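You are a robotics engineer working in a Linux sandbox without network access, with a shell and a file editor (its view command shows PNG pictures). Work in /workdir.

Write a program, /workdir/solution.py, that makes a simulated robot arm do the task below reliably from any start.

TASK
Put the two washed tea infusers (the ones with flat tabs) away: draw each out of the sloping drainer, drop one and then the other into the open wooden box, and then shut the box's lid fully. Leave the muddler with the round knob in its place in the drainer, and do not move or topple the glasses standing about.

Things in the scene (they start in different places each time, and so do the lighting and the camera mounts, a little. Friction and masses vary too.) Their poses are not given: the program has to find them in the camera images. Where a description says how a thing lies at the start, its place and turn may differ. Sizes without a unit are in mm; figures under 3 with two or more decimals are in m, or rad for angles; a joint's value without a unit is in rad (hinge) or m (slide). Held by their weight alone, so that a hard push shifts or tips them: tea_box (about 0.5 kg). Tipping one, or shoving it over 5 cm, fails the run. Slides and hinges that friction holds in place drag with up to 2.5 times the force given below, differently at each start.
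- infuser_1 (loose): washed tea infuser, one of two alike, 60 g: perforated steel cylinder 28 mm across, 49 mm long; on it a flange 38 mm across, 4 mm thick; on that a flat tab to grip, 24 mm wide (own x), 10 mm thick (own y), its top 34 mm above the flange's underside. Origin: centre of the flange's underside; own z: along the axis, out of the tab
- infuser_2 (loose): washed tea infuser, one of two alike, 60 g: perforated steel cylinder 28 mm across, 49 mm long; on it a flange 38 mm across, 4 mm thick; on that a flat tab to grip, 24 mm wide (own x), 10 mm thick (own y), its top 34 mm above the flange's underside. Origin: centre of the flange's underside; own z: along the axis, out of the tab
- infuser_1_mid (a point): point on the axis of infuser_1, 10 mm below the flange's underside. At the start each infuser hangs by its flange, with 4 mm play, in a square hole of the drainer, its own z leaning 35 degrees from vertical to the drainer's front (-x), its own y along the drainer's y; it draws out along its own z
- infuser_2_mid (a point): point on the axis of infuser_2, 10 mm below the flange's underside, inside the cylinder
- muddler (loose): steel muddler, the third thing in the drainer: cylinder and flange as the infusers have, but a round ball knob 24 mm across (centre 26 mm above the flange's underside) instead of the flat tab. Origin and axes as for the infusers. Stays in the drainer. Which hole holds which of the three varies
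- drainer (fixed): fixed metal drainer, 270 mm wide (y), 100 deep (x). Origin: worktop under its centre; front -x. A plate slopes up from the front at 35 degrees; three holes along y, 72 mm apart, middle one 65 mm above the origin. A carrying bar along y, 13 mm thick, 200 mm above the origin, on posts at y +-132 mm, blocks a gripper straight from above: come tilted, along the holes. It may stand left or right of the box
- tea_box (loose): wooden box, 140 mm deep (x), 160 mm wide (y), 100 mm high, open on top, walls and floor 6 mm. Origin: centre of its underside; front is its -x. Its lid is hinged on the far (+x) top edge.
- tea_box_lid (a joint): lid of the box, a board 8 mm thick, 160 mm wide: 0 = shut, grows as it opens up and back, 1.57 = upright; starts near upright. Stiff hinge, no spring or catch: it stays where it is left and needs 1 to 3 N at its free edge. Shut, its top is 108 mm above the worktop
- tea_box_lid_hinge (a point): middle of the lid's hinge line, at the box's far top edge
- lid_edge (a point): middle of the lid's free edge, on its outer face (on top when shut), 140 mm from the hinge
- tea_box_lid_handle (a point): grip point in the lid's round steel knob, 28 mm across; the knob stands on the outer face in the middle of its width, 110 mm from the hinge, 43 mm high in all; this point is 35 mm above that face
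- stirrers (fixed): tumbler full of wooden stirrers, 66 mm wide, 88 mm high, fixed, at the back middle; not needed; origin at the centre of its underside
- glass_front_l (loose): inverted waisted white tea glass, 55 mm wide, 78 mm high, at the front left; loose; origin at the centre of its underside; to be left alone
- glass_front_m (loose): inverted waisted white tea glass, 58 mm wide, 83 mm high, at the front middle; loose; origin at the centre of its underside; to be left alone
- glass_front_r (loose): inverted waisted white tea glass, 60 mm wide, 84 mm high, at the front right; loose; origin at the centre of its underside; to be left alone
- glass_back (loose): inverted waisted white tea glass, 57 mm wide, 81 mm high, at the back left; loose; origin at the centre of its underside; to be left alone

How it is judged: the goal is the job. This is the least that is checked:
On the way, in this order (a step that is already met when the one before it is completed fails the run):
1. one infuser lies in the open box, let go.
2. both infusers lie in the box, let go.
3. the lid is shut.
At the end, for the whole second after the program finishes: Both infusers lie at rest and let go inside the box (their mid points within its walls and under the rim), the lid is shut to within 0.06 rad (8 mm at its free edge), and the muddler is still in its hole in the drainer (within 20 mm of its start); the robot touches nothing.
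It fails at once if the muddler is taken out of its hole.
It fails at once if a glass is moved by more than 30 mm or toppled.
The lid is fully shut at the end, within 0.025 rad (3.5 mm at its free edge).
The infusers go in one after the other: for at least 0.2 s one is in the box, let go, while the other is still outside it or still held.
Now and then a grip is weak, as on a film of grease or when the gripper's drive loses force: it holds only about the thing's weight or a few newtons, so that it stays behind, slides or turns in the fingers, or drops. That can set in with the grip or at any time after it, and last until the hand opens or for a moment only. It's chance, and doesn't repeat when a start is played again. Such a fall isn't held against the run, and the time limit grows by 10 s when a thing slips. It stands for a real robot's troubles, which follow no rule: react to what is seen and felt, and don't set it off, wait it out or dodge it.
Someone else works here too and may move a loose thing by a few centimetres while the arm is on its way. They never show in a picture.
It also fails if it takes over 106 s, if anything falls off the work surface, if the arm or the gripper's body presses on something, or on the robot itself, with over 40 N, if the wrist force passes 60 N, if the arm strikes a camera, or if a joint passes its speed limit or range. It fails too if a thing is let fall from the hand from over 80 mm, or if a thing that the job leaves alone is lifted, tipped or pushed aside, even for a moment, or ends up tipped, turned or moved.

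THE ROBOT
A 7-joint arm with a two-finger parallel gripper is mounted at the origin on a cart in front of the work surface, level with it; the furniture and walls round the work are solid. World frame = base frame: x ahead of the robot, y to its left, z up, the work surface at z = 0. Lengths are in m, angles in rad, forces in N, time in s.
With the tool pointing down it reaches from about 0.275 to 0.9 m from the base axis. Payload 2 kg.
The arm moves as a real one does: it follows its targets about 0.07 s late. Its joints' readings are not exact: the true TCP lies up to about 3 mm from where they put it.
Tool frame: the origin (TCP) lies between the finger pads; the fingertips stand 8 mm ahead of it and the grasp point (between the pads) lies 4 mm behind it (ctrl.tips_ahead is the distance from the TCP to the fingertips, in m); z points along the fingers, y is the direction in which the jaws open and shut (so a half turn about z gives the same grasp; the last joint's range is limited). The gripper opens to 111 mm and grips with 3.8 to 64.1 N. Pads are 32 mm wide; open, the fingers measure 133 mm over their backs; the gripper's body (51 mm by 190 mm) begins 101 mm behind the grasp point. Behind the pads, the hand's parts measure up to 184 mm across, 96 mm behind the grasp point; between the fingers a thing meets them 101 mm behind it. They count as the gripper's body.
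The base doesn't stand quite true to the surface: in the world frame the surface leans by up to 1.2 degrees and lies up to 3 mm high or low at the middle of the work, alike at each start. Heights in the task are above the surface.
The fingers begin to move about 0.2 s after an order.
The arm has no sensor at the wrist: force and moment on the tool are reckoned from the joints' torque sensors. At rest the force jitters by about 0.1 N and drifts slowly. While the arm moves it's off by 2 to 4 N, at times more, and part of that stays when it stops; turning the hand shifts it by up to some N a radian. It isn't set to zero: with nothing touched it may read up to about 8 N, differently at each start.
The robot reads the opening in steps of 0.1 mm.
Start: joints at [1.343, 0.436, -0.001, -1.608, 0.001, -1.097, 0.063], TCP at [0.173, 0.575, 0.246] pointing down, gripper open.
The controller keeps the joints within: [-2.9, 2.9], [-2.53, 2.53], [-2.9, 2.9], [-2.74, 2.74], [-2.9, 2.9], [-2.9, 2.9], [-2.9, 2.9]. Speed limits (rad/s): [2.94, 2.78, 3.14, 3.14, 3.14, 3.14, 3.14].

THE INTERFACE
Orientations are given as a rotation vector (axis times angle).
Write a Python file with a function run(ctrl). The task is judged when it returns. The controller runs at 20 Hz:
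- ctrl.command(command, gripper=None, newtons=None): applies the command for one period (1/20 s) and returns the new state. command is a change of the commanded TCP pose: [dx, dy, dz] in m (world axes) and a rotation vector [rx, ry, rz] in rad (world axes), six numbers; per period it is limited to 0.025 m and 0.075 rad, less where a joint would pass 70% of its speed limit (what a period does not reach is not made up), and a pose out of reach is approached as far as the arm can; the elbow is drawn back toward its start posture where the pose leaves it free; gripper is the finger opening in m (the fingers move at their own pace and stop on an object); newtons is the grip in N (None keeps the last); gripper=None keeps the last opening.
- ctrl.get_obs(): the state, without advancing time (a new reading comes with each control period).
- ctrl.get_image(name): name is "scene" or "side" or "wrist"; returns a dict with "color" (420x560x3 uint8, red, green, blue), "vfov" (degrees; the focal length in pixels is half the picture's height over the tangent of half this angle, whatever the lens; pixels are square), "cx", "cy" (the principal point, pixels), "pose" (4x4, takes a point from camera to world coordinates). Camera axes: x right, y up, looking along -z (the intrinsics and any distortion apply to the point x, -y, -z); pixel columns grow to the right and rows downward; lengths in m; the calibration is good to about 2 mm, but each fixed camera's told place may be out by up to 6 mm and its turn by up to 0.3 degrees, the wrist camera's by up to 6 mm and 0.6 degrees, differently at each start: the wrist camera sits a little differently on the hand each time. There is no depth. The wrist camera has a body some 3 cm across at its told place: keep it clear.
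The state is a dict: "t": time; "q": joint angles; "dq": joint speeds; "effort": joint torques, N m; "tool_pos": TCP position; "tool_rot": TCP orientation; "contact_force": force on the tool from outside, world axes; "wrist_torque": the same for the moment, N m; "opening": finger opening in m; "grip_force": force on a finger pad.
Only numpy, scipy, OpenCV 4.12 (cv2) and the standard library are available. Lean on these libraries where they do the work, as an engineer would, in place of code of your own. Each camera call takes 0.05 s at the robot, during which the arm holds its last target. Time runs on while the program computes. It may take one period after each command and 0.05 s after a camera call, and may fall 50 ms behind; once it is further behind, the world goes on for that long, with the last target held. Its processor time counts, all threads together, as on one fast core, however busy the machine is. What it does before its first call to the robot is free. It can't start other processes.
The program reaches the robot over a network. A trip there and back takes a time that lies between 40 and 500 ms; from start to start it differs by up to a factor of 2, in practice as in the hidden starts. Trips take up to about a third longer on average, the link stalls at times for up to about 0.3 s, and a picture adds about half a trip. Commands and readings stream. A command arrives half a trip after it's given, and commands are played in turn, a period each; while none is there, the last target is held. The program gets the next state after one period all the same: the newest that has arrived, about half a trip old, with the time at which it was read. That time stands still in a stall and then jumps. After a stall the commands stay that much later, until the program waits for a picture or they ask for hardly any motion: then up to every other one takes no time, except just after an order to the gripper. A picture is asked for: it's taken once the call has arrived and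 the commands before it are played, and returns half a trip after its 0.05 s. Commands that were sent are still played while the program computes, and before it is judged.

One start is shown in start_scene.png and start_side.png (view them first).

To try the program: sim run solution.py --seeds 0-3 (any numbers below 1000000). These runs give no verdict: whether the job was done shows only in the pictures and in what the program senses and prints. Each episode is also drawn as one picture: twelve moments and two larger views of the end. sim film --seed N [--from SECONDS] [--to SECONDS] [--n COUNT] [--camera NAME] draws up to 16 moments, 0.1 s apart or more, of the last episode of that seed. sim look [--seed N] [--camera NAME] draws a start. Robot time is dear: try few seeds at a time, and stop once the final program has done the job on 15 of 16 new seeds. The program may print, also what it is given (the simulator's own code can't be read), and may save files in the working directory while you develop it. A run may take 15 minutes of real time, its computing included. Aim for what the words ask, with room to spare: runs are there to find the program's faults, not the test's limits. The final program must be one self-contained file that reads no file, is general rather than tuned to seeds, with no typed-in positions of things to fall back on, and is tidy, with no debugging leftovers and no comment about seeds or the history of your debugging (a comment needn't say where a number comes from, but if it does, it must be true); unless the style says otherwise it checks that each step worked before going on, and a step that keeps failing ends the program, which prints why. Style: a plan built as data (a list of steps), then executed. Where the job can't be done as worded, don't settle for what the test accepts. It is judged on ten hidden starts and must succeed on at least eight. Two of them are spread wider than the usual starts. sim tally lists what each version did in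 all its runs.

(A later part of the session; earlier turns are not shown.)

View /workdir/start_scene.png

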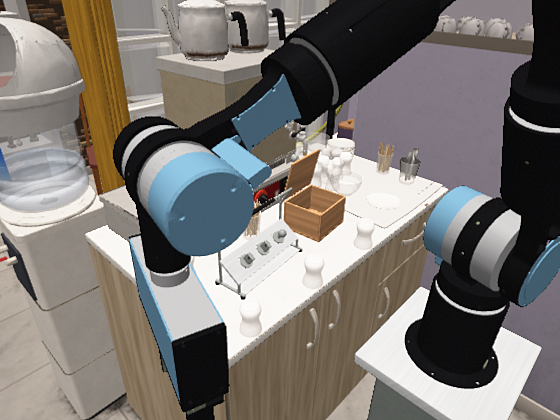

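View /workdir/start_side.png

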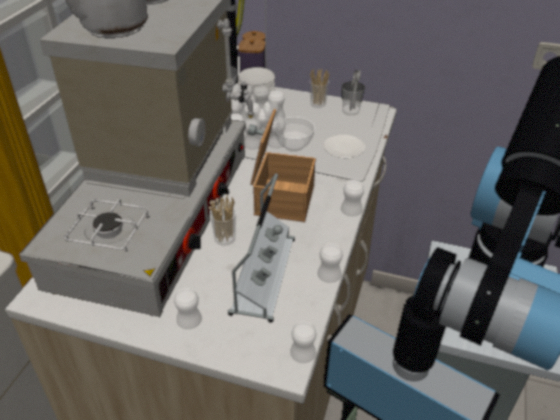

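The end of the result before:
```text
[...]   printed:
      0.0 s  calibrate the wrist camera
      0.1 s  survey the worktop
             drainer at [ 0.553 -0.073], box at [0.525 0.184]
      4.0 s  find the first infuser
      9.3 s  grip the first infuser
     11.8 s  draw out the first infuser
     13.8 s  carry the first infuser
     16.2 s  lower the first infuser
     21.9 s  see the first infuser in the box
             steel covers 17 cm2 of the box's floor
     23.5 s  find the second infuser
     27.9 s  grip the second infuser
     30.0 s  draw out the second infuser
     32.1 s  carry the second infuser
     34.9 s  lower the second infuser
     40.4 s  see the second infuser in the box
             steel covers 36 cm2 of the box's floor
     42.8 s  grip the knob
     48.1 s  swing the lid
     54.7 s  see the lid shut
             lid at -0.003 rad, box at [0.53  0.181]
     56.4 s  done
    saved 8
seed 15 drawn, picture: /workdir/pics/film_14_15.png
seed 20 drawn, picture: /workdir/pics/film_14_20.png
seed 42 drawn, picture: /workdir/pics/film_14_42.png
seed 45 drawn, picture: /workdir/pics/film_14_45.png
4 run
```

```bash
cd /workdir; cat > dev/fk.py <<'E'
import numpy as np,cv2,pickle,sys
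np.set_printoptions(precision=2,suppress=True,linewidth=200)
OFF=np.array([[0,.045,.3076],[0,.045,0],[0,0,.5282],[0,-.078,0],[0,0,.4222],[0,-.05,0],[0,0,.3472]])
OFF=np.array([[0,.09,.3076],[0,0,0],[0,-.078,.5282],[0,0,0],[0,-.05,.4222],[0,0,0],[0,0,.3472]])
AX=np.array([[0,0,1],[0,1,0],[0,0,1],[0,-1,0],[0,0,1],[0,-1,0],[0,0,1.]])
def fk(q):
    R=np.eye(3);x=np.zeros(3);P=[];A=[];O=[]
    for i in range(7):
        A.append(R@AX[i]);O.append(x);R=R@cv2.Rodrigues(AX[i]*q[i])[0];x=x+R@OFF[i];P.append(x)
    J=np.array([np.r_[np.cross(a,x-o),a] for a,o in zip(A,O)]).T
    return np.array(P),R,J
if __name__=='__main__':
    log,_=pickle.load(open(sys.argv[1],'rb'));a,b,k=map(float,sys.argv[2:5])
    for o in [o for o in log if a<=o['t']<=b][::int(k)]:
        P,R,J=fk(o['q']);print('%.2f'%o['t'],o['tool_pos'],o['q'],'elbow',P[2],'wrist',P[4],'sv %.3f'%np.linalg.svd(J)[1][-1],'%.1f'%(np.linalg.norm(P[-1]-o['tool_pos'])*1e3))
E
python3 dev/fk.py data/r7.pkl 4 40 8; python3 dev/fk.py data/r7.pkl 39 40 2; sim film --seed 20 --from 37.5 --to 39.6 --n 6 --camera scene
python3 - <<'E'
import sys;sys.path.insert(0,'dev')
from fk import *
for k in range(11):
    log,_=pickle.load(open(f'data/r{k}.pkl','rb'));E=np.array([fk(o['q'])[0][2] for o in log[60:]]);Q=np.array([o['q'] for o in log[60:]]);print(k,E.min(0),E.max(0),Q.min(0),Q.max(0))
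E
```

View /workdir/pics/film_14_20.png

```text
4.62 [0.33 0.   0.48] [ 0.72 -0.41 -0.28 -1.92 -0.26 -1.32  0.47] elbow [-0.18 -0.14  0.78] wrist [0.22 0.   0.81] sv 0.213 0.1
5.01 [0.33 0.01 0.47] [ 0.66 -0.4  -0.24 -1.95 -0.24 -1.27  0.45] elbow [-0.19 -0.13  0.79] wrist [0.22 0.01 0.8 ] sv 0.216 0.1
5.41 [0.36 0.06 0.38] [ 0.6  -0.32 -0.12 -2.16 -0.24 -0.98  0.58] elbow [-0.15 -0.09  0.81] wrist [0.23 0.06 0.7 ] sv 0.205 0.1
5.81 [0.38 0.13 0.28] [ 0.58 -0.17  0.01 -2.34 -0.36 -0.65  0.83] elbow [-0.08 -0.04  0.83] wrist [0.24 0.12 0.6 ] sv 0.159 0.1
6.22 [0.4  0.19 0.19] [ 0.6   0.08  0.08 -2.48 -0.85 -0.35  1.43] elbow [0.03 0.04 0.83] wrist [0.26 0.18 0.5 ] sv 0.072 0.1
6.61 [0.41 0.19 0.18] [ 0.67  0.12  0.01 -2.47 -0.96 -0.32  1.54] elbow [0.04 0.05 0.83] wrist [0.26 0.19 0.49] sv 0.064 0.1
7.01 [0.41 0.19 0.18] [ 0.71  0.13 -0.03 -2.47 -0.95 -0.32  1.53] elbow [0.04 0.05 0.83] wrist [0.26 0.19 0.49] sv 0.065 0.1
7.42 [0.41 0.19 0.18] [ 0.75  0.13 -0.07 -2.46 -0.93 -0.31  1.52] elbow [0.04 0.05 0.83] wrist [0.26 0.19 0.49] sv 0.066 0.1
8.38 [0.41 0.19 0.18] [ 0.81  0.15 -0.14 -2.45 -0.91 -0.3   1.5 ] elbow [0.04 0.06 0.83] wrist [0.26 0.19 0.49] sv 0.067 0.1
8.75 [0.43 0.17 0.16] [ 0.91  0.26 -0.4  -2.45 -1.23 -0.13  1.73] elbow [0.05 0.09 0.83] wrist [0.27 0.16 0.47] sv 0.029 0.1
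9.18 [0.45 0.14 0.13] [ 1.15  0.6  -0.84 -2.41 -0.97  0.27  1.48] elbow [0.07 0.25 0.78] wrist [0.29 0.13 0.43] sv 0.084 0.1
9.57 [0.47 0.12 0.12] [ 1.05  0.59 -0.76 -2.41 -0.77  0.26  1.26] elbow [0.09 0.23 0.78] wrist [0.3  0.12 0.42] sv 0.109 0.1
9.97 [0.47 0.12 0.12] [ 1.01  0.54 -0.67 -2.41 -0.61  0.2   1.1 ] elbow [0.1  0.21 0.79] wrist [0.3  0.12 0.42] sv 0.125 0.1
10.38 [0.47 0.12 0.12] [ 0.98  0.51 -0.61 -2.4  -0.47  0.16  0.96] elbow [0.1  0.2  0.79] wrist [0.3  0.12 0.42] sv 0.140 0.1
10.78 [0.47 0.12 0.12] [ 0.96  0.49 -0.58 -2.39 -0.35  0.13  0.84] elbow [0.1  0.19 0.79] wrist [0.3  0.12 0.42] sv 0.148 0.1
11.18 [0.47 0.12 0.12] [ 0.93  0.49 -0.56 -2.39 -0.26  0.14  0.73] elbow [0.11 0.18 0.79] wrist [0.3  0.11 0.42] sv 0.150 0.1
11.57 [0.47 0.12 0.12] [ 0.91  0.48 -0.53 -2.38 -0.17  0.13  0.65] elbow [0.11 0.18 0.79] wrist [0.3  0.11 0.42] sv 0.146 0.1
11.97 [0.48 0.12 0.1 ] [ 0.85  0.51 -0.48 -2.37 -0.11  0.15  0.57] elbow [0.13 0.19 0.79] wrist [0.31 0.11 0.41] sv 0.153 0.1
12.38 [0.49 0.12 0.09] [ 0.79  0.55 -0.43 -2.35 -0.05  0.19  0.51] elbow [0.16 0.19 0.77] wrist [0.33 0.11 0.39] sv 0.162 0.1
12.78 [0.5  0.12 0.08] [ 0.77  0.56 -0.4  -2.35  0.    0.19  0.45] elbow [0.17 0.19 0.77] wrist [0.33 0.11 0.38] sv 0.160 0.1
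13.18 [0.5  0.12 0.08] [ 0.76  0.55 -0.39 -2.34  0.05  0.18  0.4 ] elbow [0.17 0.19 0.77] wrist [0.33 0.11 0.39] sv 0.155 0.1
13.57 [0.5  0.12 0.08] [ 0.75  0.54 -0.38 -2.34  0.09  0.18  0.36] elbow [0.17 0.18 0.77] wrist [0.33 0.11 0.39] sv 0.151 0.1
13.97 [0.49 0.12 0.1 ] [ 0.79  0.5  -0.41 -2.34  0.13  0.14  0.32] elbow [0.15 0.17 0.79] wrist [0.32 0.11 0.4 ] sv 0.136 0.1
14.37 [0.47 0.12 0.12] [ 0.88  0.45 -0.48 -2.35  0.16  0.07  0.3 ] elbow [0.11 0.16 0.8 ] wrist [0.3  0.11 0.42] sv 0.119 0.1
14.76 [0.46 0.12 0.13] [ 0.95  0.42 -0.54 -2.35  0.18  0.03  0.29] elbow [0.09 0.16 0.81] wrist [0.29 0.11 0.44] sv 0.111 0.1
15.14 [0.46 0.12 0.17] [ 1.08  0.38 -0.68 -2.31  0.18 -0.08  0.3 ] elbow [0.04 0.15 0.82] wrist [0.29 0.11 0.47] sv 0.104 0.1
15.65 [0.45 0.12 0.22] [ 1.31  0.32 -0.89 -2.25  0.12 -0.22  0.38] elbow [-0.01  0.12  0.83] wrist [0.28 0.11 0.52] sv 0.096 0.1
16.05 [0.39 0.11 0.22] [ 1.74  0.34 -1.18 -2.35  0.12 -0.24  0.53] elbow [-0.08  0.1   0.83] wrist [0.22 0.11 0.52] sv 0.084 0.1
16.46 [0.35 0.12 0.23] [ 2.04  0.39 -1.36 -2.4   0.16 -0.27  0.6 ] elbow [-0.12  0.08  0.83] wrist [0.18 0.11 0.53] sv 0.084 0.1
16.86 [0.36 0.02 0.23] [ 2.05  0.18 -1.59 -2.38  0.06 -0.37  0.37] elbow [-0.09 -0.03  0.84] wrist [0.22 0.01 0.55] sv 0.047 0.1
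17.25 [ 0.37 -0.08  0.24] [ 1.84 -0.01 -1.69 -2.25 -0.01 -0.56  0.02] elbow [-0.07 -0.11  0.83] wrist [ 0.26 -0.1   0.57] sv 0.061 0.1
17.62 [ 0.37 -0.1   0.24] [ 1.67 -0.09 -1.55 -2.22 -0.11 -0.61  0.04] elbow [-0.08 -0.13  0.83] wrist [ 0.26 -0.12  0.57] sv 0.057 0.1
18.06 [ 0.37 -0.09  0.24] [ 1.59 -0.13 -1.44 -2.23 -0.19 -0.62  0.1 ] elbow [-0.08 -0.15  0.82] wrist [ 0.27 -0.12  0.57] sv 0.055 0.1
18.98 [ 0.37 -0.09  0.24] [ 1.53 -0.16 -1.38 -2.23 -0.24 -0.63  0.14] elbow [-0.08 -0.16  0.82] wrist [ 0.26 -0.11  0.57] sv 0.055 0.1
19.38 [ 0.35 -0.08  0.24] [ 1.28 -0.14 -1.18 -2.26 -0.17 -0.62  0.06] elbow [-0.1  -0.12  0.82] wrist [ 0.25 -0.1   0.57] sv 0.037 0.1
19.77 [ 0.35 -0.08  0.24] [ 1.3  -0.13 -1.18 -2.26 -0.16 -0.62  0.05] elbow [-0.1  -0.12  0.82] wrist [ 0.25 -0.1   0.57] sv 0.035 0.1
20.58 [ 0.36 -0.09  0.24] [ 1.44 -0.12 -1.32 -2.27 -0.19 -0.58  0.12] elbow [-0.09 -0.13  0.82] wrist [ 0.25 -0.1   0.57] sv 0.039 0.1
20.98 [ 0.42 -0.09  0.2 ] [ 1.96 -0.24 -1.69 -2.34 -0.64 -0.43  0.59] elbow [-0.01 -0.23  0.8 ] wrist [ 0.28 -0.11  0.52] sv 0.068 0.1
21.38 [ 0.42 -0.1   0.2 ] [ 1.89 -0.27 -1.63 -2.34 -0.7  -0.46  0.64] elbow [-0.02 -0.24  0.79] wrist [ 0.28 -0.12  0.52] sv 0.071 0.1
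22.07 [ 0.42 -0.09  0.2 ] [ 1.85 -0.31 -1.57 -2.34 -0.75 -0.49  0.68] elbow [-0.02 -0.25  0.79] wrist [ 0.28 -0.12  0.52] sv 0.076 0.1
22.48 [ 0.42 -0.09  0.19] [ 1.89 -0.34 -1.6  -2.36 -0.85 -0.49  0.78] elbow [-0.01 -0.26  0.78] wrist [ 0.28 -0.12  0.51] sv 0.075 0.1
22.88 [ 0.42 -0.09  0.16] [ 1.99 -0.42 -1.68 -2.42 -1.12 -0.49  1.03] elbow [ 0.03 -0.3   0.76] wrist [ 0.28 -0.12  0.47] sv 0.075 0.1
23.29 [ 0.42 -0.09  0.12] [ 2.01 -0.59 -1.67 -2.46 -1.38 -0.6   1.24] elbow [ 0.06 -0.36  0.71] wrist [ 0.28 -0.12  0.44] sv 0.097 0.1
23.58 [ 0.42 -0.09  0.09] [ 2.02 -0.71 -1.65 -2.47 -1.5  -0.71  1.32] elbow [ 0.09 -0.41  0.66] wrist [ 0.28 -0.12  0.41] sv 0.114 0.1
24.09 [ 0.42 -0.09  0.09] [ 2.01 -0.78 -1.6  -2.48 -1.52 -0.79  1.32] elbow [ 0.1  -0.43  0.63] wrist [ 0.28 -0.12  0.4 ] sv 0.122 0.1
24.48 [ 0.42 -0.09  0.08] [ 1.99 -0.83 -1.56 -2.48 -1.51 -0.85  1.3 ] elbow [ 0.1  -0.44  0.61] wrist [ 0.28 -0.12  0.4 ] sv 0.128 0.1
24.88 [ 0.42 -0.09  0.08] [ 1.97 -0.86 -1.53 -2.47 -1.51 -0.89  1.29] elbow [ 0.1  -0.45  0.59] wrist [ 0.28 -0.12  0.4 ] sv 0.132 0.1
25.29 [ 0.42 -0.09  0.1 ] [ 1.94 -0.85 -1.46 -2.46 -1.43 -0.9   1.23] elbow [ 0.08 -0.45  0.6 ] wrist [ 0.28 -0.12  0.42] sv 0.132 0.1
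25.68 [ 0.42 -0.09  0.18] [ 1.78 -0.73 -1.29 -2.37 -1.15 -0.89  1.01] elbow [ 0.02 -0.41  0.65] wrist [ 0.28 -0.12  0.5 ] sv 0.134 0.1
26.07 [ 0.42 -0.09  0.2 ] [ 1.74 -0.69 -1.24 -2.34 -1.06 -0.89  0.93] elbow [ 0.   -0.4   0.67] wrist [ 0.28 -0.12  0.52] sv 0.136 0.1
26.48 [ 0.36 -0.08  0.24] [ 1.56 -0.62 -1.04 -2.33 -0.81 -0.97  0.78] elbow [-0.06 -0.36  0.7 ] wrist [ 0.25 -0.1   0.56] sv 0.139 0.1
26.88 [ 0.35 -0.08  0.24] [ 1.5  -0.57 -1.02 -2.32 -0.73 -0.94  0.71] elbow [-0.07 -0.34  0.72] wrist [ 0.25 -0.1   0.57] sv 0.132 0.1
27.85 [ 0.35 -0.08  0.24] [ 1.45 -0.48 -1.05 -2.32 -0.66 -0.84  0.63] elbow [-0.09 -0.3   0.74] wrist [ 0.25 -0.1   0.57] sv 0.116 0.1
28.25 [0.37 0.01 0.22] [ 1.79 -0.18 -1.25 -2.37 -0.61 -0.57  0.9 ] elbow [-0.03 -0.18  0.81] wrist [ 0.25 -0.    0.55] sv 0.046 0.1
28.62 [0.39 0.1  0.2 ] [ 2.55 -0.24 -1.57 -2.4  -0.93 -0.7   1.61] elbow [ 0.12 -0.19  0.8 ] wrist [0.26 0.1  0.52] sv 0.083 0.1
29.02 [0.41 0.18 0.18] [ 2.86 -0.45 -1.58 -2.36 -1.11 -0.97  1.97] elbow [ 0.26 -0.17  0.75] wrist [0.27 0.17 0.5 ] sv 0.133 0.1
29.38 [0.41 0.17 0.18] [ 2.83 -0.47 -1.56 -2.36 -1.13 -1.    1.98] elbow [ 0.27 -0.18  0.74] wrist [0.27 0.17 0.5 ] sv 0.134 0.1
29.85 [0.41 0.17 0.18] [ 2.82 -0.49 -1.53 -2.36 -1.13 -1.02  1.98] elbow [ 0.27 -0.18  0.74] wrist [0.27 0.17 0.5 ] sv 0.136 0.1
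30.13 [0.41 0.17 0.18] [ 2.82 -0.5  -1.52 -2.36 -1.14 -1.04  1.99] elbow [ 0.28 -0.18  0.73] wrist [0.27 0.17 0.5 ] sv 0.138 0.1
30.63 [0.41 0.18 0.18] [ 2.84 -0.54 -1.51 -2.35 -1.16 -1.09  2.02] elbow [ 0.3  -0.18  0.72] wrist [0.27 0.18 0.49] sv 0.146 0.1
31.05 [0.41 0.19 0.18] [ 2.86 -0.58 -1.5  -2.34 -1.18 -1.13  2.04] elbow [ 0.32 -0.18  0.71] wrist [0.27 0.19 0.49] sv 0.152 0.1
31.91 [0.41 0.19 0.18] [ 2.86 -0.58 -1.49 -2.34 -1.18 -1.14  2.04] elbow [ 0.32 -0.18  0.71] wrist [0.27 0.19 0.49] sv 0.153 0.1
32.33 [0.44 0.19 0.15] [ 2.89 -0.73 -1.49 -2.35 -1.33 -1.27  2.1 ] elbow [ 0.38 -0.18  0.65] wrist [0.28 0.19 0.46] sv 0.174 0.1
32.70 [0.47 0.19 0.12] [ 2.89 -0.99 -1.45 -2.35 -1.5  -1.5   2.11] elbow [ 0.45 -0.2   0.53] wrist [0.3  0.19 0.42] sv 0.203 0.1
33.13 [0.47 0.19 0.12] [ 2.9  -0.99 -1.44 -2.34 -1.51 -1.51  2.11] elbow [ 0.45 -0.2   0.53] wrist [0.3  0.19 0.43] sv 0.203 0.1
33.53 [0.47 0.19 0.12] [ 2.9  -0.99 -1.44 -2.34 -1.51 -1.51  2.11] elbow [ 0.45 -0.2   0.53] wrist [0.3  0.19 0.42] sv 0.204 0.1
33.91 [0.48 0.19 0.1 ] [ 2.9  -1.07 -1.44 -2.33 -1.56 -1.56  2.09] elbow [ 0.47 -0.2   0.49] wrist [0.31 0.19 0.41] sv 0.211 0.1
34.11 [0.48 0.19 0.1 ] [ 2.9  -1.11 -1.45 -2.33 -1.6  -1.59  2.08] elbow [ 0.47 -0.2   0.47] wrist [0.32 0.19 0.4 ] sv 0.215 0.1
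34.73 [0.49 0.19 0.08] [ 2.9  -1.17 -1.46 -2.31 -1.64 -1.61  2.06] elbow [ 0.48 -0.2   0.44] wrist [0.33 0.19 0.38] sv 0.220 0.1
35.12 [0.49 0.19 0.08] [ 2.9  -1.17 -1.46 -2.31 -1.64 -1.61  2.06] elbow [ 0.48 -0.2   0.44] wrist [0.33 0.19 0.39] sv 0.220 0.1
35.52 [0.49 0.19 0.08] [ 2.9  -1.16 -1.46 -2.31 -1.64 -1.61  2.06] elbow [ 0.48 -0.2   0.44] wrist [0.33 0.19 0.39] sv 0.220 0.1
35.93 [0.49 0.19 0.09] [ 2.9  -1.16 -1.45 -2.32 -1.63 -1.62  2.06] elbow [ 0.48 -0.2   0.45] wrist [0.32 0.19 0.39] sv 0.219 0.1
36.33 [0.48 0.19 0.11] [ 2.89 -1.11 -1.39 -2.34 -1.56 -1.63  2.08] elbow [ 0.47 -0.2   0.47] wrist [0.31 0.19 0.41] sv 0.213 0.1
36.70 [0.46 0.19 0.13] [ 2.88 -1.08 -1.33 -2.35 -1.5  -1.63  2.1 ] elbow [ 0.47 -0.2   0.49] wrist [0.29 0.19 0.43] sv 0.208 0.1
37.12 [0.46 0.19 0.14] [ 2.88 -1.04 -1.33 -2.35 -1.46 -1.61  2.1 ] elbow [ 0.46 -0.2   0.51] wrist [0.29 0.19 0.44] sv 0.206 0.1
37.52 [0.45 0.19 0.2 ] [ 2.81 -0.88 -1.24 -2.3  -1.32 -1.55  2.03] elbow [ 0.41 -0.21  0.59] wrist [0.28 0.19 0.51] sv 0.201 0.1
37.98 [0.44 0.19 0.21] [ 2.79 -0.81 -1.25 -2.3  -1.27 -1.48  2.02] elbow [ 0.39 -0.21  0.62] wrist [0.27 0.19 0.52] sv 0.190 0.1
38.42 [0.34 0.19 0.22] [ 2.82 -0.62 -1.11 -2.43 -1.07 -1.39  2.22] elbow [ 0.33 -0.17  0.7 ] wrist [0.17 0.19 0.53] sv 0.132 0.1
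38.78 [0.33 0.18 0.22] [ 2.76 -0.58 -1.08 -2.45 -1.04 -1.33  2.19] elbow [ 0.3  -0.18  0.71] wrist [0.16 0.18 0.53] sv 0.121 0.1
39.22 [0.34 0.07 0.23] [ 2.19 -0.79 -0.81 -2.49 -0.99 -1.36  1.74] elbow [ 0.21 -0.36  0.64] wrist [0.2  0.06 0.55] sv 0.146 0.1
39.61 [ 0.35 -0.04  0.24] [ 1.85 -0.99 -0.78 -2.4  -0.94 -1.45  1.24] elbow [ 0.1  -0.46  0.55] wrist [ 0.23 -0.06  0.56] sv 0.187 0.1
39.02 [0.33 0.13 0.23] [ 2.45 -0.66 -0.92 -2.49 -1.02 -1.32  1.98] elbow [ 0.26 -0.27  0.69] wrist [0.18 0.12 0.54] sv 0.129 0.1
39.08 [0.33 0.11 0.23] [ 2.36 -0.71 -0.88 -2.49 -1.01 -1.33  1.9 ] elbow [ 0.25 -0.3   0.67] wrist [0.18 0.1  0.54] sv 0.134 0.1
39.22 [0.34 0.07 0.23] [ 2.19 -0.79 -0.81 -2.49 -0.99 -1.36  1.74] elbow [ 0.21 -0.36  0.64] wrist [0.2  0.06 0.55] sv 0.146 0.1
39.32 [0.34 0.04 0.23] [ 2.09 -0.85 -0.79 -2.48 -0.98 -1.38  1.61] elbow [ 0.19 -0.39  0.61] wrist [0.21 0.03 0.55] sv 0.155 0.1
39.39 [0.34 0.02 0.23] [ 2.02 -0.9  -0.78 -2.46 -0.97 -1.4   1.52] elbow [ 0.16 -0.42  0.59] wrist [0.21 0.   0.55] sv 0.163 0.1
39.49 [ 0.34 -0.01  0.23] [ 1.94 -0.95 -0.77 -2.44 -0.95 -1.42  1.39] elbow [ 0.13 -0.44  0.57] wrist [ 0.22 -0.03  0.56] sv 0.174 0.1
39.61 [ 0.35 -0.04  0.24] [ 1.85 -0.99 -0.78 -2.4  -0.94 -1.45  1.24] elbow [ 0.1  -0.46  0.55] wrist [ 0.23 -0.06  0.56] sv 0.187 0.1
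picture: /workdir/pics/part_2_20.png
0 [-0.19 -0.16  0.75] [0.22 0.24 0.84] [ 0.09 -0.42 -0.93 -2.52 -0.39 -1.33 -0.07] [ 1.25  0.63 -0.07 -1.51  0.27  0.27  0.84]
1 [-0.19 -0.16  0.75] [0.24 0.28 0.84] [-0.7  -0.42 -0.83 -2.26 -0.46 -1.33 -0.97] [ 1.5   0.66  0.36 -1.69  0.73  0.02  1.11]
2 [-0.19 -0.16  0.77] [0.24 0.07 0.84] [-0.98 -0.42 -0.37 -2.45 -0.29 -1.33 -1.29] [ 0.8   0.48  0.62 -1.62  0.94  0.19  0.52]
3 [-0.19 -0.15  0.75] [0.22 0.28 0.84] [-0.62 -0.42 -0.86 -2.48 -0.62 -1.33 -0.84] [ 1.54  0.67  0.66 -1.61  0.69  0.19  1.36]
4 [-0.19 -0.16  0.74] [0.21 0.31 0.84] [-1.   -0.42 -0.99 -2.52 -0.82 -1.33 -1.13] [ 1.75  0.76  1.23 -1.67  0.77  0.16  1.68]
5 [-0.21 -0.15  0.77] [0.26 0.23 0.84] [-0.61 -0.42 -2.08 -2.64 -1.13 -1.33 -0.85] [ 2.22  0.56  0.31 -1.47  0.75  0.39  1.41]
6 [-0.19 -0.16  0.77] [0.23 0.26 0.84] [-0.08 -0.42 -0.89 -2.41 -0.3  -1.33 -0.15] [ 1.46  0.62  0.03 -1.6   0.25  0.18  0.94]
7 [-0.19 -0.46  0.44] [0.48 0.25 0.84] [ 0.57 -1.17 -1.7  -2.49 -1.64 -1.63  0.01] [ 2.9   0.62  0.09 -1.92  0.19  0.3   2.23]
8 [-0.19 -0.16  0.77] [0.23 0.22 0.84] [-0.73 -0.42 -0.81 -2.4  -0.48 -1.33 -1.31] [ 1.34  0.57  0.44 -1.6   0.84  0.13  0.92]
9 [-0.19 -0.17  0.77] [0.21 0.19 0.84] [-0.76 -0.42 -1.19 -2.5  -0.87 -1.33 -1.54] [ 1.72  0.52  0.49 -1.81  1.1   0.32  1.23]
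10 [-0.19 -0.17  0.77] [0.24 0.25 0.84] [-0.7  -0.43 -1.14 -2.59 -2.27 -1.33 -0.78] [ 1.78  0.61  0.77 -1.88  0.55  0.17  2.53]
```

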